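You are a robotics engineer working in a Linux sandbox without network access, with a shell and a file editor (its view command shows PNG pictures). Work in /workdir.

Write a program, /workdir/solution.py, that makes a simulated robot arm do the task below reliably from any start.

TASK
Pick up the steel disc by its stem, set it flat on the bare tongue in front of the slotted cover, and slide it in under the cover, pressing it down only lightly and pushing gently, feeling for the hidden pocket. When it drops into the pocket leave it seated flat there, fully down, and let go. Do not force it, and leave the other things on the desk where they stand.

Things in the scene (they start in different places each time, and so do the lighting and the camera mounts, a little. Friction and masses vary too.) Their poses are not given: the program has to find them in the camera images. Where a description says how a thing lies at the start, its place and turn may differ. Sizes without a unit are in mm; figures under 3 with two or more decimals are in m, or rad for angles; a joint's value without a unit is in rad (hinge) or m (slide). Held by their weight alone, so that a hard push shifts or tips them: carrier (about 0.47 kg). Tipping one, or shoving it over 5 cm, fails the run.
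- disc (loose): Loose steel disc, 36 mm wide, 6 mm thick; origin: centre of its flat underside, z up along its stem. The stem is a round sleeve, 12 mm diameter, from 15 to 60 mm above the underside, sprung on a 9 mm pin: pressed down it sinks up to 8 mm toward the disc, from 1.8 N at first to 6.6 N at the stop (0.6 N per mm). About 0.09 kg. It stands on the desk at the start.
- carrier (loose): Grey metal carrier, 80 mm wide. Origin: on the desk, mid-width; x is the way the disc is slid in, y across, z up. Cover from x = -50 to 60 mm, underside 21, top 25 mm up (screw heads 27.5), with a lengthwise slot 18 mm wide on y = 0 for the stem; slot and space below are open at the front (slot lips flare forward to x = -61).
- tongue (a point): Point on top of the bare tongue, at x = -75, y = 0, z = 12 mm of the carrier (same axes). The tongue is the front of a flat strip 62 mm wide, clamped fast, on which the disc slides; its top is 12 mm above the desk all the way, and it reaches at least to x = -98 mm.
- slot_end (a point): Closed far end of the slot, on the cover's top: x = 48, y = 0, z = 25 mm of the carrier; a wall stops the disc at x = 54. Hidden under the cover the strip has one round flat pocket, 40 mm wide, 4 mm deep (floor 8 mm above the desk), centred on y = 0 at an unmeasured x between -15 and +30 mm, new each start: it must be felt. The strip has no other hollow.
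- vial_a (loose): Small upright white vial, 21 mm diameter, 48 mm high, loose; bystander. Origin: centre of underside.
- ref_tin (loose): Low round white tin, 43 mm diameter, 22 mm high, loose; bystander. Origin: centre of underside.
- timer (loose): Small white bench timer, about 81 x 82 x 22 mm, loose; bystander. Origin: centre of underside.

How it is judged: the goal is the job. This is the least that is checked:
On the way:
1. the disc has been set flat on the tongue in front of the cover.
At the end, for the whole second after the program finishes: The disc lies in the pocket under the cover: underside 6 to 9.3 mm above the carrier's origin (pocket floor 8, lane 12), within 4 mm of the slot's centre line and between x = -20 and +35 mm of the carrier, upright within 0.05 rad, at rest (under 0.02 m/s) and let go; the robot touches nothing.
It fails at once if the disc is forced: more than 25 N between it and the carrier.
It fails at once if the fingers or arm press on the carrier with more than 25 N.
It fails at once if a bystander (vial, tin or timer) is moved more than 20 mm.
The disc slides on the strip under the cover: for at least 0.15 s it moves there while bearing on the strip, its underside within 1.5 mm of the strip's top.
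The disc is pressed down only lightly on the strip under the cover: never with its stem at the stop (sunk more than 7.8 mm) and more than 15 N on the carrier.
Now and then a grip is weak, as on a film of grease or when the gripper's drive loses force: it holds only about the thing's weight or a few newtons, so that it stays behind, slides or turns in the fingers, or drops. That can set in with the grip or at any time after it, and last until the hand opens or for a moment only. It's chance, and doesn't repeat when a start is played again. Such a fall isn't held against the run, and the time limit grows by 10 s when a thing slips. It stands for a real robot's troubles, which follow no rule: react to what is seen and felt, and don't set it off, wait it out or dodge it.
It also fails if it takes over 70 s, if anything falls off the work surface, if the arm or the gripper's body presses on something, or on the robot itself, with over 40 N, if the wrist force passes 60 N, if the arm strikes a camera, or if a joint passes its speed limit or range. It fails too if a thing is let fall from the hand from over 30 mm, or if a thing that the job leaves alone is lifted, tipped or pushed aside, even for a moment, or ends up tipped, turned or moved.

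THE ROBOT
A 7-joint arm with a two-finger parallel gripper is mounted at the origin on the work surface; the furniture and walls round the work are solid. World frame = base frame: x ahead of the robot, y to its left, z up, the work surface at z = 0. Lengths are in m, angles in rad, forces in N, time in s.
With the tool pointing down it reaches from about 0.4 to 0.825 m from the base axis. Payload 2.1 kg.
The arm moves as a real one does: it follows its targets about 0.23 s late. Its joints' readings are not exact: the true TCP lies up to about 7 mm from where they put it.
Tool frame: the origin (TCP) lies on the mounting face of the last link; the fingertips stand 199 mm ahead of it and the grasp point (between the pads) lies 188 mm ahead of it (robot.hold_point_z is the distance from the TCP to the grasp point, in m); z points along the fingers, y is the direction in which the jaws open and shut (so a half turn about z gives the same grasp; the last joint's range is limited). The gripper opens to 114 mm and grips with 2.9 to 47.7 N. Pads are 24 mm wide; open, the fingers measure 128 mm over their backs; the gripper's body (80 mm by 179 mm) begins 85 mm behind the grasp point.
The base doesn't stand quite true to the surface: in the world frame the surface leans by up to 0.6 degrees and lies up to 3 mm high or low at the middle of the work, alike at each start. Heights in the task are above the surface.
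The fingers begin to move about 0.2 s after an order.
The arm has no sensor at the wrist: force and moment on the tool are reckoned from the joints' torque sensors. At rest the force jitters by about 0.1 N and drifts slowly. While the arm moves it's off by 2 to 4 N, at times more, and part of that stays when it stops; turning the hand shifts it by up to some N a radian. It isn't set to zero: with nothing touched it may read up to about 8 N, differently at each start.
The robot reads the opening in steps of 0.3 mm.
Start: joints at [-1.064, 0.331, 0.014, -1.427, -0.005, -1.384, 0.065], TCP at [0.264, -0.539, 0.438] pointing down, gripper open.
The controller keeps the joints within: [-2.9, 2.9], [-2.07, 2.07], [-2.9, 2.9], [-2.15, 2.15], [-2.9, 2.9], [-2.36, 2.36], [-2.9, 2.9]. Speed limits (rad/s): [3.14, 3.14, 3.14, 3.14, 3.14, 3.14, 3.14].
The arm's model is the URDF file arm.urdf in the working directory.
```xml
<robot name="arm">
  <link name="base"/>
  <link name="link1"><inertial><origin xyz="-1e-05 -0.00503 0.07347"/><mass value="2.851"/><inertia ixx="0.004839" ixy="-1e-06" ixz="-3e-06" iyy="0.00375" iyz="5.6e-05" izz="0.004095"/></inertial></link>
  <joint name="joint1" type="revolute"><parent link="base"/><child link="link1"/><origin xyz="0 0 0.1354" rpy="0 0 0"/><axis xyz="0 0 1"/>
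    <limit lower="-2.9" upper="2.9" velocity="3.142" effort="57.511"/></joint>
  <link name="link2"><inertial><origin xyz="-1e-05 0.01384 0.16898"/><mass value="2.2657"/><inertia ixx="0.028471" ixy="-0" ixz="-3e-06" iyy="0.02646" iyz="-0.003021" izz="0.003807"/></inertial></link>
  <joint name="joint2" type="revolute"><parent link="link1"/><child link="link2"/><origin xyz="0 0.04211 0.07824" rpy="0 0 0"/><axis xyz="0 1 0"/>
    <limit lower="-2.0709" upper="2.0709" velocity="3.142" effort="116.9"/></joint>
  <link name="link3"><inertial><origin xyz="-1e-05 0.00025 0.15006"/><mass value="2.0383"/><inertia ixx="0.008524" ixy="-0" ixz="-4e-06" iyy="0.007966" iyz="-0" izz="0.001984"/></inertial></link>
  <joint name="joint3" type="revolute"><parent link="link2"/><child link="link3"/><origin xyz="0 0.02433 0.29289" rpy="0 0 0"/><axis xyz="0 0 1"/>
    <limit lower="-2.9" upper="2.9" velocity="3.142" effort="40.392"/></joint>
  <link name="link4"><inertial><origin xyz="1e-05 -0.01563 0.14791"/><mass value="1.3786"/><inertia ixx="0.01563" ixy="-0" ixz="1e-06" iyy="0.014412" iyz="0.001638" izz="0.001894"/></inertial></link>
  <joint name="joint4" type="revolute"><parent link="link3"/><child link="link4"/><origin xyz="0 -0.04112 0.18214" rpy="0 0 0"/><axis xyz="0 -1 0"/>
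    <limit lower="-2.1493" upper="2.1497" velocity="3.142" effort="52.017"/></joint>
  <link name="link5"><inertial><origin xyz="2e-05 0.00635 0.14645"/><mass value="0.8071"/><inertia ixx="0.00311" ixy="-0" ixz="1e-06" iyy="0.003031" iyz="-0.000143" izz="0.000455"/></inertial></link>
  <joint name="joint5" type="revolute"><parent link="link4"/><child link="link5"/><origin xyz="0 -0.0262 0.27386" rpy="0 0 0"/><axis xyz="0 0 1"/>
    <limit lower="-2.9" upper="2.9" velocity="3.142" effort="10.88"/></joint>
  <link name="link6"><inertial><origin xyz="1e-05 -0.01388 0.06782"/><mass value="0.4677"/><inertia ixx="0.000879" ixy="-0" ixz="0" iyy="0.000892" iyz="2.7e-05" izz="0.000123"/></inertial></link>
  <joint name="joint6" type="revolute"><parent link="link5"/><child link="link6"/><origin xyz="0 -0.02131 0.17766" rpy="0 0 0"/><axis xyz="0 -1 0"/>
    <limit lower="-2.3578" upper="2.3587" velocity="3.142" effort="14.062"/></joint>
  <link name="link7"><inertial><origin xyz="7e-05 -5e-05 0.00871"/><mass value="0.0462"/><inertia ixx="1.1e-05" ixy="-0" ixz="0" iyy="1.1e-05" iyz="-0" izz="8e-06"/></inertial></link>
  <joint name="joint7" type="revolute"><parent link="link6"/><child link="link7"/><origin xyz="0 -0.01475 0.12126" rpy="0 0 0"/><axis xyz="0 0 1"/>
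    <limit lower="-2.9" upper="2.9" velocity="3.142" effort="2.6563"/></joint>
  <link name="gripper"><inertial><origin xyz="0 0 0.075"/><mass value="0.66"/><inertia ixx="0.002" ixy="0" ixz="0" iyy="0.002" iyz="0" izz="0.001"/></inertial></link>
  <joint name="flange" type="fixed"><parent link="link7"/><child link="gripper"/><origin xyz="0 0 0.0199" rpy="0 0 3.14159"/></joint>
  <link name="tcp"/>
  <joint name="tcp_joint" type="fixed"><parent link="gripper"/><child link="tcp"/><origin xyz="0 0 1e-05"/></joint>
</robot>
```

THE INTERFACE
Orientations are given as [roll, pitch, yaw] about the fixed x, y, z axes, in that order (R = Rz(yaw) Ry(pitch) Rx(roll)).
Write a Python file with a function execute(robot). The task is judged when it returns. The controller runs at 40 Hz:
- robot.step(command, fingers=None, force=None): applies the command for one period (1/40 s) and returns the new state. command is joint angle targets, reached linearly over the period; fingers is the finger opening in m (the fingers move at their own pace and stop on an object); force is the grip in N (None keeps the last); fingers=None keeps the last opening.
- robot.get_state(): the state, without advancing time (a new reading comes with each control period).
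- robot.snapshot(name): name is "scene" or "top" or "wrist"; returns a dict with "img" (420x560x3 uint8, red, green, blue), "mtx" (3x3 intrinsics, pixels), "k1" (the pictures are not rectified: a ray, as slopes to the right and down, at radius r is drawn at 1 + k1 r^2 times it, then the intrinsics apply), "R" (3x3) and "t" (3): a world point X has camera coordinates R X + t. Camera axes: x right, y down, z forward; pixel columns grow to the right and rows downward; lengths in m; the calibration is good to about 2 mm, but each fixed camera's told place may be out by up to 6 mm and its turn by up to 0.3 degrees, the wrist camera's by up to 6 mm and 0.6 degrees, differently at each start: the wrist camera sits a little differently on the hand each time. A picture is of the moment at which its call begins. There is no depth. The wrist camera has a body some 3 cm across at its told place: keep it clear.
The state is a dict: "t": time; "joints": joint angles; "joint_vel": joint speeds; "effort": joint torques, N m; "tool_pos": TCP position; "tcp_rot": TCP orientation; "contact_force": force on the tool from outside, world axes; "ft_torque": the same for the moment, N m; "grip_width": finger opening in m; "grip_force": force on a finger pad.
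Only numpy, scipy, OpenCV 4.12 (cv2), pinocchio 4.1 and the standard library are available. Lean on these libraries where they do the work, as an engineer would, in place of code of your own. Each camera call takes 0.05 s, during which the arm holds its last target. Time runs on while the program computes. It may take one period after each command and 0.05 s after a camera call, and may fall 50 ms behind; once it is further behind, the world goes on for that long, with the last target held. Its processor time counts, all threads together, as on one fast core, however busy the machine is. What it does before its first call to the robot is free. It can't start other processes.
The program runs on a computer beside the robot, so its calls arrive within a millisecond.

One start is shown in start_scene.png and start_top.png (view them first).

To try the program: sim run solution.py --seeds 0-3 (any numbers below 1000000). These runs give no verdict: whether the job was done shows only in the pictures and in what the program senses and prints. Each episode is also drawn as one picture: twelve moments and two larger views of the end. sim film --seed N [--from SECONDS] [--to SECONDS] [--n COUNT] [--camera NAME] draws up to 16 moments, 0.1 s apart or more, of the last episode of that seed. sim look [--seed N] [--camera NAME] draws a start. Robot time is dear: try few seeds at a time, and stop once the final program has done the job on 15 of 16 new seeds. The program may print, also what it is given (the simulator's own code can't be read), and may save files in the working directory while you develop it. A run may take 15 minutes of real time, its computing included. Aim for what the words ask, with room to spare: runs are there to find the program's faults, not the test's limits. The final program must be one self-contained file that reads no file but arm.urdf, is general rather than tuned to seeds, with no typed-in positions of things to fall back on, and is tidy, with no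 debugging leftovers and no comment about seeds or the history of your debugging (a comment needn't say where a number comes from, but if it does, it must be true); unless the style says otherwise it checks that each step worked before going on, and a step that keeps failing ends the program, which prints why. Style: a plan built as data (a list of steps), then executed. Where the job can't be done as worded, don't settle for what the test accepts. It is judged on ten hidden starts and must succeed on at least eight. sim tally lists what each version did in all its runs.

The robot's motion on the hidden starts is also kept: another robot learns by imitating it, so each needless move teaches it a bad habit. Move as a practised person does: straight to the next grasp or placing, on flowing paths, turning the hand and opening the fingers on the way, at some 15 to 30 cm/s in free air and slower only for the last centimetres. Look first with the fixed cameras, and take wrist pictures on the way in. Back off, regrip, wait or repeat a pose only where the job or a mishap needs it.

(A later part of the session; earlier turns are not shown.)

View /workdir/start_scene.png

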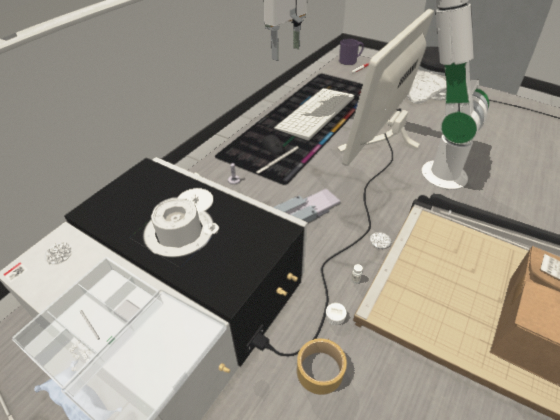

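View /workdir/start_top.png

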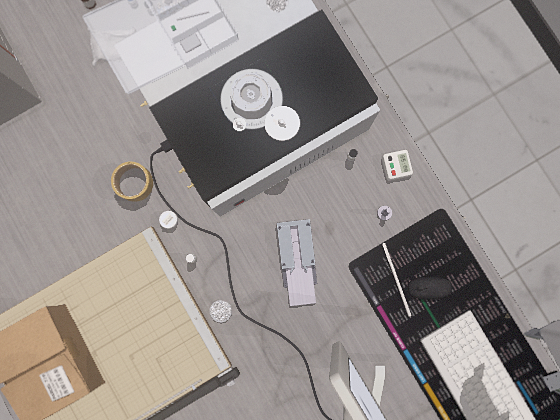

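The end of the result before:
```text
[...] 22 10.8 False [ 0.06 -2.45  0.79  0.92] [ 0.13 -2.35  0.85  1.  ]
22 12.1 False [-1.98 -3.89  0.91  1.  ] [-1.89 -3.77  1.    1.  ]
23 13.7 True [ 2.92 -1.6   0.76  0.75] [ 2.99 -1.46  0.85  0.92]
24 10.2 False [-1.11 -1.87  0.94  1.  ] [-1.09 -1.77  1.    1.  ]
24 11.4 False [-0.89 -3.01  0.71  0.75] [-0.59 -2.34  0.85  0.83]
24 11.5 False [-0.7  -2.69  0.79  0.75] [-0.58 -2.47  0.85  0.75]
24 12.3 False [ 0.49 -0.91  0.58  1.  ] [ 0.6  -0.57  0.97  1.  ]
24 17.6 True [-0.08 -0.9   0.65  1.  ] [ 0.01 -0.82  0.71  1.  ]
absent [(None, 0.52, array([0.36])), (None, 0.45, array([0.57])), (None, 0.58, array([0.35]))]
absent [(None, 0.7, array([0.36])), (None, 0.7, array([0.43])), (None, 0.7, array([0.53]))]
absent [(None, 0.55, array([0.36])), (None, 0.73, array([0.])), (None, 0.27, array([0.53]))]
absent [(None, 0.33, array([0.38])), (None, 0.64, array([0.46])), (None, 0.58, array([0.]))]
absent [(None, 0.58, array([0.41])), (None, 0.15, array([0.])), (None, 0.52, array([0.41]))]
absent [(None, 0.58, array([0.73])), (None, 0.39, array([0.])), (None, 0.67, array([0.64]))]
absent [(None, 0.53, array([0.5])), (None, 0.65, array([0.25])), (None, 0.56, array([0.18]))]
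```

```bash
cd /workdir && grep -v LOG logged.py > solution.py && awk 'length>100' solution.py; wc -l solution.py; sed -n 1,420p solution.py
```

```bash
cd /workdir && sed -n '421,$p' solution.py
```

```text
848 solution.py
"""Pick up a steel disc by its stem, slide it under a slotted cover and seat it in a hidden pocket.

The overhead camera finds the disc and the carrier, and the wrist camera refines both on the way
in. The pocket is felt: the sprung stem unloads at once when the disc drops. A slipping grip feels
the same, so a wrist picture then has to show that the disc's hub has really sunk.
The job is the list PLAN at the end of the file, which execute() works through.
"""
from collections import Counter, namedtuple
from itertools import combinations

import cv2
import numpy as np
import pinocchio as pin
from scipy.ndimage import gaussian_filter1d
from scipy.optimize import least_squares
from scipy.spatial import cKDTree

MM = 1e-3
UP = np.array([0.0, 0.0, 1.0])

# The robot.
PERIOD, LAG = 1 / 40, 0.23
REACH = (0.38, 0.825)
FINGER_LENGTH = 199 * MM
PAD_X, PAD_Z, PAD_DEPTH = 10.75 * MM, (140.5 * MM, 197 * MM), (0.0, 2.5 * MM)

# The disc, and the carrier in its own frame.
DISC_THICKNESS, DISC_WEIGHT = 6 * MM, 0.9
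FACE_RADIUS = 17.55 * MM  # of the bright top face as it shows in pictures
HUB_RADIUS, HUB_HEIGHT = 8 * MM, 6.5 * MM  # the dark ring at the foot of the stem
CAP_RADIUS, CAP_HEIGHT = 5 * MM, 55 * MM  # the bright top of the stem as it shows in pictures
STEM_WIDTH, STEM_TOP = 12 * MM, 60 * MM
STRIP_TOP, COVER_TOP, POCKET_DEPTH = 12 * MM, 25 * MM, 4 * MM
DROP_RANGE = (-19 * MM, 32 * MM)  # of x: wherever the pocket lies, the disc drops within this
TONGUE = np.array([-76 * MM, 0, STRIP_TOP])
SCREWS = np.array([[-40, 34, 27.5], [48, 34, 27.5], [48, -34, 27.5], [-40, -34, 27.5]]) * MM
CARRIER_EDGES = np.array([  # those of the left half
    [[-48, 40, 25], [58, 40, 25]], [[-42, 9, 25], [46, 9, 25]], [[48, 0, 25], [48, 8, 25]],
    [[60, 0, 25], [60, 38, 25]], [[-50, 24, 25], [-50, 38, 25]], [[-92, 31, 12], [-54, 31, 12]],
    [[-92, 40, 6], [-54, 40, 6]], [[-59, 19, 25], [-51, 12, 25]]]) * MM

# How the job is done.
HAND_YAW = np.radians(30)  # keeps the gripper's long side parallel to the tall instrument
HAND_AXES = pin.rpy.rpyToMatrix(0, 0, HAND_YAW)  # towards the camera, along the jaws, up
OPENING, GRIP_FORCE = 40 * MM, 30.0
GRIP_HEIGHT = 38 * MM  # of the fingertips above the disc's underside
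CARRY_HEIGHT = 52 * MM  # of the disc above the desk: clear of the cover even if the stem slips
PRESS_DEPTH = 5 * MM  # more than the pocket's depth, less than the stem's travel
FREE_SPEED, SLIDE_SPEED, FEEL_SPEED = 0.28, 0.045, 0.014
MOST_PRESS, COLLISION = 8.5, 15.0  # N


class Mishap(Exception):
    """A step did not work; `remedy` names the step to go on from, None to give up."""

    def __init__(self, reason, remedy):
        super().__init__(reason)
        self.remedy = remedy


# ---------------------------------------------------------------- geometry

def pose(position, rotvec=(0, 0, 0)):
    return pin.SE3(pin.exp3(np.array(rotvec, float)), np.array(position, float)).homogeneous


def apply(transform, points):
    return np.asarray(points) @ transform[:3, :3].T + transform[:3, 3]


def lattice(xs, ys, zs):
    return np.stack(np.meshgrid(xs, ys, np.atleast_1d(zs), indexing="ij"), -1).squeeze()


def ring(radius, count=48):
    angle = np.linspace(0, 2 * np.pi, count, endpoint=False)
    return radius * np.stack([np.cos(angle), np.sin(angle), 0 * angle], -1)


def unit(vectors):
    return vectors / np.linalg.norm(vectors, axis=-1, keepdims=True)


def level(vector):
    return vector * [1, 1, 0]


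# ---------------------------------------------------------------- pictures

class View:
    """A picture with its camera model; `extrinsic` takes world points to the camera."""

    def __init__(self, shot, correction=np.eye(4)):
        self.rgb = shot["img"].astype(np.float32)
        self.log = np.log(cv2.cvtColor(self.rgb, cv2.COLOR_RGB2GRAY) + 8)
        self.focal, self.centre = np.diag(shot["mtx"])[:2], shot["mtx"][:2, 2]
        self.k1 = shot["k1"]
        self.extrinsic = correction @ pin.SE3(np.array(shot["R"]), np.array(shot["t"])).homogeneous
        self.camera = np.linalg.inv(self.extrinsic)

    def project(self, points):
        seen = apply(self.extrinsic, points)
        slope = seen[..., :2] / seen[..., 2:]
        stretch = 1 + self.k1 * (slope ** 2).sum(-1, keepdims=True)
        return slope * stretch * self.focal + self.centre

    def at(self, points):
        """Log brightness at world points."""
        return sample(self.log, self.project(points))


def sample(image, pixels):
    """Bilinear samples of an image at an array of (column, row) places."""
    grid = pixels.astype(np.float32).reshape(-1, pixels.shape[-2], 2)
    values = cv2.remap(image, grid, None, cv2.INTER_LINEAR, borderMode=cv2.BORDER_REPLICATE)
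    return values.reshape(pixels.shape[:-1])


def blur(image, sigma):
    return cv2.GaussianBlur(image, (0, 0), sigma)


def spottiness(image):
    """The Hessian's lesser eigenvalue: large on dark spots, but not on dark lines or edges."""
    xx, xy, yy = (cv2.Sobel(image, -1, 2 - n, n, scale=0.25) for n in range(3))
    return (xx + yy) / 2 - np.hypot((xx - yy) / 2, xy)


def peaks(score, floor):
    """Indices of the local maxima above a floor, best first."""
    found = np.argwhere((score >= cv2.dilate(score, np.ones((5, 5)))) & (score > floor))
    return found[np.argsort(-score[tuple(found.T)])]


def shifts(reach, pitch):
    """A square of trial pixel shifts, shaped to add to an array of pixels."""
    steps = np.arange(-reach, reach + pitch / 2, pitch)
    return lattice(steps, steps, 0)[..., :2].reshape(-1, 1, 2)


def plan_view(view, height):
    """The desk redrawn from straight above: brightness, world places and a mask of the reach."""
    places = lattice(np.arange(0.25, REACH[1], 2 * MM), np.arange(-0.55, 0.55, 2 * MM), height)
    radius = np.hypot(places[..., 0], places[..., 1])
    return view.at(places), places, (radius > REACH[0]) & (radius < REACH[1])


def screw_likeness(view, carrier, contrast=0.15):
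    """How well the dark screw heads of a carrier so placed show in the picture, at best 1."""
    heads = apply(carrier, SCREWS)
    darker = view.at(heads[:, None] + ring(5 * MM, 12)) - view.at(heads)[:, None]
    return np.clip(np.sort(darker)[:, :6] / contrast, -1, 1).mean()


def edge_likeness(view, carrier, contrast=0.15):
    """How well the edges of a carrier so placed show in the picture, at best 1."""
    edges = []
    for start, end in np.vstack([CARRIER_EDGES, CARRIER_EDGES * [1, -1, 1]]):
        along = unit(end - start)
        across = np.cross(along, UP)
        points = np.linspace(start, end, int(np.linalg.norm(end - start) / (2 * MM)))
        probes = points + np.array([across, -across, along, -along])[:, None] * 2 * MM
        shade = view.at(apply(carrier, probes))
        over, beside = np.minimum(np.abs(shade[::2] - shade[1::2]) / contrast, 1).mean(1)
        edges.append(over - beside / 2)
    return np.mean(edges)


def dot_rectangles(dots):
    """Fours of the dots (darkest first) that lie as SCREWS do, each taken from either end."""
    tree = cKDTree(dots)
    width, length = SCREWS[0, 1] - SCREWS[3, 1], SCREWS[1, 0] - SCREWS[0, 0]
    near = tree.query_pairs(width + 4 * MM, output_type="ndarray")
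    near = np.vstack([near, near[:, ::-1]])
    across = dots[near[:, 0]] - dots[near[:, 1]]
    expected = dots[near] + across[:, None, ::-1] * [1, -1] * length / width
    far = tree.query(expected, k=3, distance_upper_bound=8 * MM)[1].min(-1)
    fits = (np.linalg.norm(across, axis=1) > width - 4 * MM) & (far.max(1) < len(dots))
    fours = np.c_[near[:, 0], far, near[:, 1]][fits]
    return dots[np.unique(np.vstack([fours, np.roll(fours, 2, axis=1)]), axis=0)]


def spot_carrier(view):
    """The carrier's pose from overhead, or None: the likeliest rectangle of four dark dots."""
    image, places, reachable = plan_view(view, SCREWS[0, 2])
    on_light = blur(image, 4) > np.median(image) - 0.7
    dark = spottiness(blur(image, 0.8)) * (reachable & on_light)
    best, best_score = None, 0.9
    for heads in dot_rectangles(places[tuple(peaks(dark, 0.025).T)][:, :2]):
        dx, dy = heads[1] + heads[2] - heads[0] - heads[3]
        carrier = pose([0, 0, 0], UP * np.arctan2(dy, dx))
        carrier[:2, 3] = heads.mean(0) - apply(carrier, SCREWS).mean(0)[:2]
        score = screw_likeness(view, carrier)
        if score > 0.4:
            score += edge_likeness(view, carrier)
        if score > best_score:
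            best, best_score = carrier, score
    return best


def spot_disc(view):
    """The disc's place from overhead, or None: an even, bright, grey ring round a dark hub."""
    image, places, reachable = plan_view(view, DISC_THICKNESS)
    steps = np.arange(-24, 25, 2) * MM
    radius = np.linalg.norm(lattice(steps, steps, 0), axis=-1)
    sketch = blur(np.select([radius < 7 * MM, radius < FACE_RADIUS], [-1.5, 1]).astype("f4"), 0.8)
    match = np.pad(cv2.matchTemplate(image, sketch, cv2.TM_CCOEFF_NORMED), len(steps) // 2)
    red, green, _ = cv2.split(blur(view.rgb, 0.8))
    chroma = np.abs(red - green)
    best, best_score = None, 1.3
    for index in map(tuple, peaks(match * reachable, 0.25)[:40]):
        hub, face, near, far = (view.at(places[index] + ring(r * MM)) for r in (4, 14.5, 21, 26))
        rim = np.mean(face - near > 0.04)
        dark_hub = min(np.median(face) - np.percentile(hub, 25), 0.4)
        uneven = np.median(abs(near - np.median(far))) + np.median(abs(face - np.median(face)))
        coloured = sample(chroma, view.project(places[index] + ring(13 * MM))).max() > 40
        score = match[index] + 1.5 * rim + dark_hub - 2 * uneven - coloured
        if score > best_score:
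            best, best_score = level(places[index]), score
    return best


def fit_outline(image, draw, downhill, spread, search, slack, contrast):
    """Fit the outline draw(parameters) to edges where the image falls along `downhill`.

    Each parameter is expected within about its `spread` of zero, the outline within `search`
    pixels of draw(0), and each point within `slack` more. A fall counts only up to `contrast`,
    so that a shadow's edge cannot outweigh the one that is sought.
    Returns the parameters, and for each point whether it lies on an edge.
    """
    scaled = np.zeros(len(spread))
    moves = shifts(search, min(search / 4, 1.5))
    trials = draw(scaled) + moves
    fall = sample(image, trials - downhill) - sample(image, trials + downhill)
    distance = np.linalg.norm(moves[:, 0], axis=1) / search
    pixels = trials[(np.clip(fall / contrast, -1, 1).mean(1) - 0.1 * distance).argmax()]
    for reach in (slack, min(slack, 2), 1.5):
        offsets = np.arange(-reach - 1.25, reach + 1.3, 0.25)
        profile = sample(image, pixels[:, None] + downhill[:, None] * offsets[:, None])
        fall = profile[:, :-8] - profile[:, 8:]
        fall = fall[:, 1:-1] * (fall[:, 1:-1] >= np.maximum(fall[:, :-2], fall[:, 2:]))
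        edge = pixels + downhill * offsets[fall.argmax(1) + 5, None]
        weight = np.clip(3 * fall.max(1) / contrast - 0.5, 0, 1)

        def misfit(p):
            return np.r_[weight * np.sum((draw(p * spread) - edge) * downhill, 1), 0.4 * p]

        scaled = least_squares(misfit, scaled, loss="soft_l1", f_scale=0.4, max_nfev=8, ftol=1e-3).x
        pixels = draw(scaled * spread)
    return scaled * spread, (weight > 0.5) & (np.abs(np.sum((pixels - edge) * downhill, 1)) < 1)


def calibrate_wrist(view, hand, opening):
    """The shift of the wrist camera that puts the green pads where it sees them, or None."""
    tint = view.rgb[::8, ::8].mean((0, 1))
    red, green, blue = cv2.split(blur(view.rgb * (tint.mean() / tint), 0.8))
    greenness = np.minimum(green - 0.6 * red - 0.4 * blue, green - blue) / (green + 100)
    points, outward = [], []
    for side in (-1, 1):
        box = lattice([-PAD_X, PAD_X], side * (opening / 2 + np.array(PAD_DEPTH)), PAD_Z)
        box = apply(hand, box.reshape(-1, 3))
        hull = box[cv2.convexHull(view.project(box).astype("f4"), returnPoints=False).ravel()]
        for start, end in zip(hull, np.roll(hull, -1, 0)):
            du, dv = view.project(end) - view.project(start)
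            count = int(np.hypot(du, dv) / 3)
            if count > 4:
                points.extend(np.linspace(start, end, count + 4)[2:-2])
                outward.extend([[dv, -du]] * count)
    points = np.array(points)
    shift, on_edge = fit_outline(
        np.clip(greenness, 0, 0.15), lambda p: view.project(points + view.camera[:3, :3] @ p),
        unit(np.array(outward)), np.full(3, 4 * MM), search=18, slack=5, contrast=0.035)
    return pose(shift) if on_edge.mean() > 0.3 else None


def front_arc(view, centre, radius):
    """Points of a level circle on the camera's side, and their outward normals in the picture."""
    spokes = ring(radius, 72)
    points = centre + spokes[unit(spokes) @ unit(level(view.camera[:3, 3] - centre)) > 0.1]
    return points, unit(view.project(points) - view.project(centre))


def hub_edge(view, disc, carrier=None):
    """The hub's edge and the way it darkens; with a carrier, what shows of it through the slot."""
    points, outward = front_arc(view, disc + UP * HUB_HEIGHT, HUB_RADIUS)
    if carrier is not None:
        showing = np.abs((points - disc) @ carrier[:3, 1] + 2 * MM) < 6.5 * MM
        points, outward = points[showing], outward[showing]
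    return points, -outward


def fit_edges(view, edges, spread, search, slack):
    """The shift, in world axes, that fits the (points, downhill) edges; and the share of each seen.

    `spread` is the shift expected along each of the hand's axes.
    """
    points, downhill = (np.vstack(parts) for parts in zip(*edges))
    shift, on_edge = fit_outline(
        blur(view.log, 0.7), lambda p: view.project(points + HAND_AXES @ p), downhill,
        np.array(spread) * MM, search, slack, contrast=0.15)
    parts = np.split(on_edge, np.cumsum([len(edge[0]) for edge in edges])[:-1])
    return HAND_AXES @ shift, [part.mean() for part in parts]


def find_on_desk(view, guess, search):
    """The disc's place from its rim and hub in a wrist picture, or None. `search` is in pixels."""
    rim = guess + UP * DISC_THICKNESS + ring(FACE_RADIUS, 72)
    outward = unit(view.project(rim) - view.project(rim.mean(0)))
    shift, seen = fit_edges(view, [(rim, outward), hub_edge(view, guess)], (20, 20, 3), search, 3)
    return guess + shift if min(seen) > 0.45 and abs(shift[2]) < 12 * MM else None


def find_on_carrier(view, guess, search, carrier=None):
    """The same from the hub and the stem's top, for the rim does not show on the carrier."""
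    cap = front_arc(view, guess + UP * CAP_HEIGHT, CAP_RADIUS)
    both = [hub_edge(view, guess, carrier), cap]
    shift, (_, on_cap) = fit_edges(view, both, (20, 20, 0.1), search, 2)
    rough = guess + shift
    shift, (on_hub,) = fit_edges(view, [hub_edge(view, rough, carrier)], (3, 0.2, 0.01), 1.5, 1.5)
    return rough + shift if min(on_cap, on_hub) > 0.5 and on_cap + on_hub > 1.45 else None


def track_hub(view, guess, sideways, carrier=None):
    """The held disc's place from the hub's edge nearest the guess, or None. `sideways` is in mm."""
    shift, seen = fit_edges(view, [hub_edge(view, guess, carrier)], (3, sideways, 0.01), 1.5, 1.5)
    return guess + shift if seen[0] > 0.55 else None


def stem_pattern(view, disc, rises=(0.0,)):
    """The edges up the front of the stem, as one row for each height by which it may have risen."""
    front = lattice(STEM_WIDTH / 2, np.array([-3, -1, 1]) * MM, np.arange(12, 70) * MM)
    points = disc + front @ HAND_AXES.T + np.outer(rises, UP)[:, None, None]
    return gaussian_filter1d(view.at(points).mean(1), 1.5, axis=1, order=1)


def refine_carrier(view, guess, search):
    """The carrier's pose from the screw sockets in a wrist picture, or None."""
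    dark = blur(view.log, 3.0) - blur(view.log, 1.3)
    trials = view.project(apply(guess, SCREWS)) + shifts(search, 2)
    nearby = sample(cv2.dilate(dark, np.ones((5, 5))), trials)
    trials = trials[np.minimum(nearby, 0.35).sum(1).argmax()] + shifts(6, 1)
    response = sample(dark, trials)
    pixels, strength = trials[response.argmax(0), np.arange(len(SCREWS))], response.max(0)
    for _ in range(3):
        trials = pixels + shifts(2.5, 0.5)
        weight = np.maximum(sample(dark, trials) - 0.6 * strength, 1e-9)[..., None]
        pixels = (trials * weight).sum(0) / weight.sum(0)
    inside = np.all((pixels > 6) & (pixels < np.array(dark.shape[::-1]) - 6), axis=1)
    visible = np.flatnonzero(inside & (strength > 0.1))
    spread = np.array([10 * MM, 10 * MM, 4 * MM, 0.002, 0.002, 0.03])

    def placed(p):
        return guess @ pose(*np.split(p * spread, 2))

    def misfit(p, used):
        return np.r_[(view.project(apply(placed(p), SCREWS)) - pixels)[list(used)].ravel(), 0.2 * p]

    for count, tolerance in ((4, 0.8), (3, 1.5)):  # the fingers or the disc may hide one screw
        fits = [least_squares(misfit, np.zeros(6), args=(used,), max_nfev=6, ftol=1e-3)
                for used in combinations(visible, count)]
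        best = min(fits, key=lambda fit: fit.cost, default=None)
        if best is not None and np.abs(best.fun).max() < tolerance:
            return placed(best.x)
    return None


# ---------------------------------------------------------------- motion

def ease(u, ramp):
    """The share of a stroke done at the share u of its time, `ramp` of which is for speeding up."""
    if u <= 0:
        return 0.0
    if u > 0.5:
        return 1 - ease(1 - u, ramp)
    if u > ramp:
        return (u - ramp / 2) / (1 - ramp)
    return (u - ramp / np.pi * np.sin(np.pi * u / ramp)) / 2 / (1 - ramp)


class Arm:
    """Moves the fingertips, hand pointing down, along a sum of smooth, overlapping strokes."""

    Stroke = namedtuple("Stroke", "change start duration ramp")
    MOVING_JOINTS = [0, 1, 3, 4, 5, 6]  # the upper arm's twist is held, so the elbow stays up

    def __init__(self, robot):
        self.robot = robot
        self.model = pin.buildModelFromUrdf("arm.urdf")
        self.data = self.model.createData()
        self.frame = self.model.getFrameId("tcp")
        self.state = robot.get_state()
        self.joints = np.array(self.state["joints"])
        self.origin = np.r_[self.tip, self.state["tcp_rot"][2]]  # x, y, z, yaw
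        self.strokes, self.clock, self.last_error = [], 0.0, 0.0
        self.fingers = None
        self.forces, self.tips = [], []

    @property
    def hand(self):
        rotation = pin.rpy.rpyToMatrix(np.array(self.state["tcp_rot"]))
        return pin.SE3(rotation, np.array(self.state["tool_pos"])).homogeneous

    @property
    def tip(self):
        return apply(self.hand, UP * FINGER_LENGTH)

    @property
    def target(self):
        return self.origin + sum(s.change * ease((self.clock - s.start) / s.duration, s.ramp)
                                 for s in self.strokes)

    @property
    def goal(self):
        """Where the fingertips will be when all strokes are done."""
        return (self.origin + sum(s.change for s in self.strokes))[:3]

    @property
    def time_left(self):
        return max([s.start + s.duration - self.clock for s in self.strokes], default=0)
```

```text
    def stroke(self, change, duration, delay=0.0, ramp=0.5, turn=0.0):
        self.strokes.append(self.Stroke(np.r_[change, turn], self.clock + delay, duration, ramp))

    def glide(self, change, speed, delay=0.0):
        """Add a stroke at a steady speed."""
        ramp_time = 0.2
        duration = max(np.linalg.norm(change) / speed, ramp_time) + ramp_time
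        self.stroke(change, duration, delay, ramp_time / duration)

    def halt(self, at=None):
        """Drop all strokes, and stay at the present target or go to `at`, close by."""
        self.origin, self.strokes, self.last_error = self.target, [], 0.0
        if at is not None:
            self.stroke(at - self.goal, 3 * PERIOD)

    def trim(self, error):
        """One period of PI control on a position error that contact forces keep up."""
        self.origin[:3] += 0.7 * (error - self.last_error) + 1.5 * PERIOD * error
        self.last_error = error

    def tick(self):
        self.clock += PERIOD
        *tip, yaw = self.target
        position, rotation = tip + UP * FINGER_LENGTH, pin.rpy.rpyToMatrix(np.pi, 0, yaw)
        for _ in range(3):
            jacobian = pin.computeFrameJacobian(
                self.model, self.data, self.joints, self.frame, pin.LOCAL_WORLD_ALIGNED)
            now = pin.updateFramePlacement(self.model, self.data, self.frame)
            error = np.r_[position - now.translation, pin.log3(rotation @ now.rotation.T)]
            self.joints[self.MOVING_JOINTS] += np.linalg.solve(
                jacobian[:, self.MOVING_JOINTS], error)
        limit = self.model.upperPositionLimit - 0.01
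        command = np.clip(self.joints, -limit, limit)
        self.state = self.robot.step(command, fingers=self.fingers, force=GRIP_FORCE)
        self.forces.append(np.array(self.state["contact_force"]))
        self.tips.append(self.tip)
        if np.linalg.norm(self.forces[-1] - self.forces[-10:][0]) > COLLISION:
            raise Mishap("the hand has run into something", None)

    def run(self, until=lambda: False, extra=0.0):
        """Go on until the condition holds (True) or `extra` s after the last stroke (False)."""
        end = self.clock + max(self.time_left, 0) + extra
        while not until():
            if self.clock >= end:
                return False
            self.tick()
        return True

    def near_goal(self, distance):
        return np.linalg.norm(self.goal - self.tip) < distance

    def force(self, count=3, ago=0):
        """The mean of `count` force readings, the last of them `ago` periods old."""
        return np.mean(self.forces[-count - ago:][:count], axis=0)

    def jolt(self):
        """+1 or -1 if the upward force has just jumped by more than its noise explains, else 0."""
        change = self.force(2)[2] - self.force(3, ago=3)[2]
        speed = np.linalg.norm(self.tips[-1] - self.tips[-5]) / (4 * PERIOD)
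        return np.sign(change) * (abs(change) > 0.9 + 18 * speed)


# ---------------------------------------------------------------- the job

class Job:
    """The steps of the job, and what is known about the disc and the carrier so far.

    A step returns None to go on down the plan, or the name of a step to skip to.
    """

    def __init__(self, robot):
        self.robot, self.arm = robot, Arm(robot)
        self.wrist_correction = np.eye(4)
        self.tip_in_camera = None
        self.carrier = None  # its pose
        self.disc = None  # the centre of its underside, as last seen or felt
        self.hold = None  # from the fingertips to the disc's underside while it is held
        self.first_hold = None  # the same, when the fingers closed
        self.shifted = False  # whether it has been seen to shift in the fingers since then
        self.stem = None  # the stem's pattern in the last picture
        self.press_height = None  # of the fingertips while they press the disc on the strip
        self.unloaded = None  # the upward force read with nothing pressed or carried
        self.direction = 1  # of the search along the slot

    # What is seen and felt.

    def look(self):
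        """A wrist picture, and where the fingertips were when it was taken."""
        view = View(self.robot.snapshot("wrist"), self.wrist_correction)
        return view, apply(view.camera, self.tip_in_camera)

    def see_carrier(self, view, search):
        found = refine_carrier(view, self.carrier, search)
        if found is not None:
            self.carrier = found
        return found is not None

    def cover_over(self, disc):
        """The carrier's pose if the disc is under its cover, else None."""
        x, _, z = self.local(disc)
        return self.carrier if x > -65 * MM and z < COVER_TOP - POCKET_DEPTH else None

    def see_standing(self, view, guess, search):
        """The place of the disc if it stands free near `guess`, else None."""
        if self.support(guess):
            return find_on_carrier(view, guess, search, self.cover_over(guess))
        return find_on_desk(view, guess, search)

    def see_hanging(self, view, tip):
        """Whether the carried disc still hangs in the fingers as it was taken."""
        self.stem = stem_pattern(view, tip + self.first_hold)
        found = track_hub(view, tip + self.hold, sideways=1)
        if found is None or np.linalg.norm(found - tip - self.hold) > 1.5 * MM:
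            return False
        self.hold = found - tip
        return True

    def see_stem_firm(self, view, tip):
        """Whether the stem sits in the fingers as it did in the last picture."""
        rises = np.arange(-6, 8.1, 0.5) * MM
        match = np.corrcoef(self.stem, stem_pattern(view, tip + self.first_hold, rises))[0, 1:]
        self.stem = stem_pattern(view, tip + self.first_hold)
        return match.max() > 0.5 and abs(rises[match.argmax()]) < 2.7 * MM

    def see_sliding(self, drop_felt=False):
        """Check the grip on the pressed disc, and update the carrier and the hold, from a picture.

        Returns whether the disc is in the pocket. A felt drop counts unless the hub is seen not to
        have sunk. A drop that was missed, as in a regrip, shows in that the carrier comes along.
        """
        view, tip = self.look()
        before = self.local(tip)
        self.see_carrier(view, 30)
        dragged = (before - self.local(tip))[0] * self.direction
        self.hold = self.resting(tip + self.hold, STRIP_TOP, view) - tip
        in_range = self.held()[0] > DROP_RANGE[0]
        if in_range and dragged > 2.5 * MM:
            return True
        if not self.see_stem_firm(view, tip):
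            raise Mishap("the stem has slipped in the fingers", "grip again")
        guess = tip + self.hold - UP * (POCKET_DEPTH if drop_felt else 0)
        found = track_hub(view, guess, 0.1, self.cover_over(guess))
        ahead = 0.0 if found is None else (found - guess) @ HAND_AXES[:, 0]
        if drop_felt:
            return in_range and ahead > -0.75 * MM  # had it not sunk, it would seem 1.3 mm behind
        if found is not None and ahead < 0.6 * MM:  # friction can only hold the disc back
            self.hold = found - tip
        return False

    def local(self, point):
        return apply(np.linalg.inv(self.carrier), point)

    def resting(self, disc, height, view):
        """Where a disc would be that looks the same in the view, but is `height` up the carrier."""
        sight = disc + UP * HUB_HEIGHT - view.camera[:3, 3]
        return disc + sight * (height - self.local(disc)[2]) / (sight @ self.carrier[:3, 2])

    def support(self, point):
        """How high up the carrier a disc at this place stands; 0 beside the carrier."""
        x, y, _ = self.local(point) / MM
        if -50 < x < 60 and 4.5 < abs(y) < 40:
            return COVER_TOP
        return STRIP_TOP if -105 < x < 60 and abs(y) < 31 else 0.0

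    def held(self):
        """Where the held disc is, in the carrier's frame."""
        return self.local(self.arm.tip + self.hold)

    def check_held(self):
        if self.arm.state["grip_width"] < STEM_WIDTH - 3 * MM:
            self.disc = self.arm.tips[-2] + self.hold
            on_strip = self.support(self.disc) == STRIP_TOP and self.held()[2] < COVER_TOP - 8 * MM
            raise Mishap("the disc has slipped out of the fingers",
                         "grip again" if on_strip else "find the fallen disc")

    def run_holding(self, until=lambda: False, extra=0.0):
        return self.arm.run(lambda: self.check_held() or until(), extra)

    def open_fingers(self):
        arm = self.arm
        arm.fingers = OPENING
        if not arm.run(lambda: arm.state["grip_width"] > 2 * STEM_WIDTH, extra=1.5):
            raise Mishap("the fingers do not open", None)

    # The steps.

    def survey(self):
        """Calibrate the wrist camera on the pads; find the disc and the carrier from overhead."""
        arm = self.arm
        wrist, top = View(self.robot.snapshot("wrist")), View(self.robot.snapshot("top"))
        correction = calibrate_wrist(wrist, arm.hand, arm.state["grip_width"])
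        self.carrier, self.disc = spot_carrier(top), spot_disc(top)
        for name, found in (("pads", correction), ("carrier", self.carrier), ("disc", self.disc)):
            if found is None:
                raise Mishap(f"the cameras do not find the {name}", "survey")
        self.wrist_correction = correction
        self.tip_in_camera = apply(correction @ wrist.extrinsic, arm.tip)

    def reach(self):
        """Swing over and down round the stem, correcting by two pictures on the way."""
        arm = self.arm
        arm.fingers = OPENING
        way = self.disc + UP * GRIP_HEIGHT - arm.goal
        duration = max(np.linalg.norm(way[:2]) / FREE_SPEED / 0.7, 0.75)
        descent = min(-way[2], 0.11)
        arm.stroke(level(way), duration, ramp=0.3)
        arm.stroke(UP * (way[2] + descent), duration, turn=HAND_YAW - arm.target[3])
        arm.stroke(-UP * descent, 1.35, delay=duration - 0.75)
        seen = False
        for distance in (0.085, 0.04):
            arm.run(lambda: arm.near_goal(distance), extra=LAG)
            found = self.see_standing(self.look()[0], self.disc, 12 if seen else 30)
            if found is not None:
                arm.stroke(found - self.disc, 0.35)
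                self.disc, seen = found, True
        if not seen:
            raise Mishap("the disc is not where it was expected", "find the fallen disc")
        if not arm.run(lambda: arm.near_goal(10 * MM), extra=1.0):
            raise Mishap("the hand does not get down to the stem", None)

    def grip(self):
        """Close on the stem. A disc that stands on the strip already needs no carrying."""
        arm = self.arm
        arm.fingers = 0.0
        arm.run(lambda: arm.state["grip_width"] < STEM_WIDTH + 0.5 * MM, extra=1.0)
        arm.run(extra=2 * PERIOD)
        if abs(arm.state["grip_width"] - STEM_WIDTH) > 3 * MM:
            raise Mishap("the fingers have missed the stem", "find the fallen disc")
        jaws = HAND_AXES[:, 1]
        offset = self.disc - arm.tip
        self.hold = self.first_hold = offset - jaws * (offset @ jaws)  # the jaws centre the stem
        if self.support(self.disc) != STRIP_TOP:
            return None
        view, tip = self.look()
        self.stem = stem_pattern(view, tip + self.first_hold)
        self.press_height, self.unloaded = arm.tip[2] - PRESS_DEPTH, arm.force()[2]
        return "press"

    def carry(self):
        """Lift the disc and bring it to just above the tongue, watching it and the carrier."""
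        arm = self.arm

        def way_to_tongue():
            return apply(self.carrier, TONGUE + UP * 7 * MM) - self.hold - arm.goal

        arm.stroke(UP * CARRY_HEIGHT, 0.6)
        way = way_to_tongue()
        duration = max(np.linalg.norm(way[:2]) / FREE_SPEED / 0.6, 0.9)
        arm.stroke(level(way), duration, delay=0.3, ramp=0.4)
        arm.stroke(UP * way[2], 0.9, delay=duration - 0.15)
        self.run_holding(lambda: arm.time_left < 0.9)
        seen = False
        for distance in (0.055, 0.02):
            self.run_holding(lambda: arm.near_goal(distance), extra=LAG)
            view, tip = self.look()
            seen |= self.see_carrier(view, 10 if seen else 36)
            self.shifted = not self.see_hanging(view, tip)
            if self.shifted:  # it may hang lower now: go no further down until over the tongue
                arm.halt()
                arm.stroke(UP * (arm.tip[2] - arm.goal[2]), 0.1)
                arm.stroke(level(way_to_tongue()), 0.5)
                self.run_holding(extra=LAG)
                seen |= self.see_carrier(self.look()[0], 36)
                arm.stroke(level(way_to_tongue()), 0.35)
                break
            arm.stroke(way_to_tongue(), 0.35)
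        if not seen:
            raise Mishap("the wrist camera does not find the carrier", None)

    def set_down(self):
        """Lower the disc slowly until the tongue is felt."""
        arm = self.arm
        depth = self.local(arm.goal + self.hold)[2] - STRIP_TOP + 8 * MM
        arm.glide(-UP * depth, FEEL_SPEED, delay=max(arm.time_left - 0.35, 0))
        if not self.run_holding(lambda: arm.jolt() > 0, extra=LAG):
            raise Mishap("the tongue is not felt", "grip again")
        touch = arm.tips[-2]
        self.unloaded = arm.force(6, ago=3)[2] + DISC_WEIGHT
        self.press_height = touch[2] - PRESS_DEPTH
        arm.halt()
        early = self.local(touch + self.hold)[2] - STRIP_TOP
        if self.shifted or early > 9 * MM:
            self.hold = self.hold - UP * early
            raise Mishap("the stem has shifted in the fingers", "grip again")

    def press(self):
        """Load the stem's spring lightly, and check that the grip bears that."""
        arm = self.arm
        arm.stroke(UP * (self.press_height - arm.goal[2]), 0.15)
        self.run_holding(lambda: arm.tip[2] < self.press_height + 1 * MM, extra=1.0)
        self.hold = self.hold + UP * (self.press_height + PRESS_DEPTH - arm.tip[2])
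        self.see_sliding()

    def slide(self):
        """Push the disc along the slot's centre line until the stem's spring suddenly unloads."""
        arm, sign = self.arm, self.direction
        if self.held()[0] < -60 * MM and abs(self.held()[1]) > 2.5 * MM:
            arm.glide(level(apply(self.carrier, TONGUE) - self.hold - arm.tip), SLIDE_SPEED)
            self.run_holding(extra=LAG)
        x, end = self.held()[0], DROP_RANGE[1 if sign > 0 else 0]
        along = unit(level(self.carrier[:3, 0])) * sign
        arm.glide(along * (abs(end - x) + 10 * MM), FEEL_SPEED)
        run_up = DROP_RANGE[0] - 3 * MM - x
        if sign > 0 and run_up > 10 * MM:
            arm.glide(along * run_up * (1 - FEEL_SPEED / SLIDE_SPEED), SLIDE_SPEED - FEEL_SPEED)
        next_look = max(x + sign * 8 * MM, DROP_RANGE[0] - 12 * MM)
        while arm.time_left > 0 and sign * (end - x) > 0:
            if arm.force()[2] - self.unloaded > MOST_PRESS:
                self.press_height += 0.05 * MM
            arm.trim(UP * (self.press_height - arm.tip[2]) - self.carrier[:3, 1] * self.held()[1])
            arm.tick()
            self.check_held()
            x = self.held()[0]
            if arm.jolt() < 0:
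                arm.halt(at=arm.tip + along * 1 * MM)
                return None
            if sign * (x - next_look) > 0:
                if self.see_sliding():
                    arm.halt(at=arm.tip)
                    self.run_holding(extra=LAG)
                    return "let go"
                next_look = x + sign * 12 * MM
        arm.halt(at=arm.tip)
        self.run_holding(extra=LAG)
        if self.see_sliding():
            return "let go"
        self.direction = -sign
        raise Mishap("no pocket was felt along the slot", "slide")

    def check_seat(self):
        """Tell a drop from a slip of the grip or a flicker of the force."""
        self.run_holding(extra=LAG)
        if not self.see_sliding(drop_felt=True):
            raise Mishap("the press gave way but the disc has not dropped", "slide")

    def let_go(self):
        """Open, rise clear of the stem, and check that the disc has stayed in the slot."""
        arm = self.arm
        self.disc = arm.tip + self.hold
        self.open_fingers()
        arm.stroke(UP * 50 * MM, 0.6)
        arm.run(lambda: arm.near_goal(4 * MM), extra=1.0)
        view = self.look()[0]
        self.see_carrier(view, 10)
        found = self.see_standing(view, self.disc - UP * POCKET_DEPTH, 8)
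        if found is None or np.linalg.norm(level(found - self.disc)) > 6 * MM:
            raise Mishap("the disc is not seen where it was left", None)
        print(f"The disc is seated at x = {self.local(found)[0] / MM:.0f} mm of the carrier.")

    def grip_again(self):
        """With the disc on the strip: let it stand free, and take the stem afresh."""
        arm = self.arm
        arm.halt(at=arm.tip)
        self.disc = apply(self.carrier, np.r_[self.held()[:2], STRIP_TOP])
        self.open_fingers()
        arm.stroke(UP * (self.disc[2] + GRIP_HEIGHT - arm.goal[2]), 0.3)
        arm.run(extra=LAG)
        view = self.look()[0]
        self.see_carrier(view, 20)
        found = self.see_standing(view, self.disc, 15)
        if found is None:
            raise Mishap("the disc is not between the fingers", "find the fallen disc")
        self.disc = found
        arm.stroke(self.disc + UP * GRIP_HEIGHT - arm.goal, 0.3)
        arm.run(lambda: arm.near_goal(1.5 * MM), extra=LAG)
        return "grip"

    def find_fallen(self):
        """Look for the disc standing near where it was lost, on the desk or on the carrier."""
        arm = self.arm
        arm.halt()
        arm.fingers = OPENING
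        lost = self.disc
        for clearance, search in ((25 * MM, 75), (80 * MM, 105)):
            height = self.carrier[2, 3] + self.support(lost) + STEM_TOP + clearance
            arm.stroke(UP * max(height - arm.goal[2], 0), 0.4)
            arm.stroke(level(lost - arm.goal), 0.7, delay=0.2)
            arm.run(extra=LAG)
            view = self.look()[0]
            self.see_carrier(view, 36)
            for top in (0.0, STRIP_TOP, COVER_TOP):
                guess = apply(self.carrier, np.r_[self.local(lost)[:2], top])
                if top:
                    found = find_on_carrier(view, guess, search, self.cover_over(guess))
                else:
                    found = find_on_desk(view, guess, search)
                if found is not None and self.support(found) == top:
                    self.disc = found
                    return "reach"
        raise Mishap("the disc is not seen standing upright", None)


Step = namedtuple("Step", "name action")

PLAN = [
    Step("survey", Job.survey),
    Step("reach", Job.reach),
    Step("grip", Job.grip),
    Step("carry", Job.carry),
    Step("set down", Job.set_down),
    Step("press", Job.press),
    Step("slide", Job.slide),
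    Step("check the seat", Job.check_seat),
    Step("let go", Job.let_go),
]
REMEDIES = [  # each ends by naming the step of the plan to go on from
    Step("grip again", Job.grip_again),
    Step("find the fallen disc", Job.find_fallen),
]
MOST_FAILURES = 4  # of any one step


def execute(robot):
    job, failures = Job(robot), Counter()
    actions = dict(PLAN + REMEDIES)
    following = {step.name: after.name for step, after in zip(PLAN, PLAN[1:])}
    name = PLAN[0].name
    while name is not None:
        try:
            name = actions[name](job) or following.get(name)
        except Mishap as mishap:
            failures[name] += 1
            if mishap.remedy is None or failures[name] >= MOST_FAILURES:
                print(f"Giving up at '{name}': {mishap}.")
                robot.step(job.arm.state["joints"])
                return
            print(f"At '{name}': {mishap}. Next: {mishap.remedy}.")
            name = mishap.remedy
```

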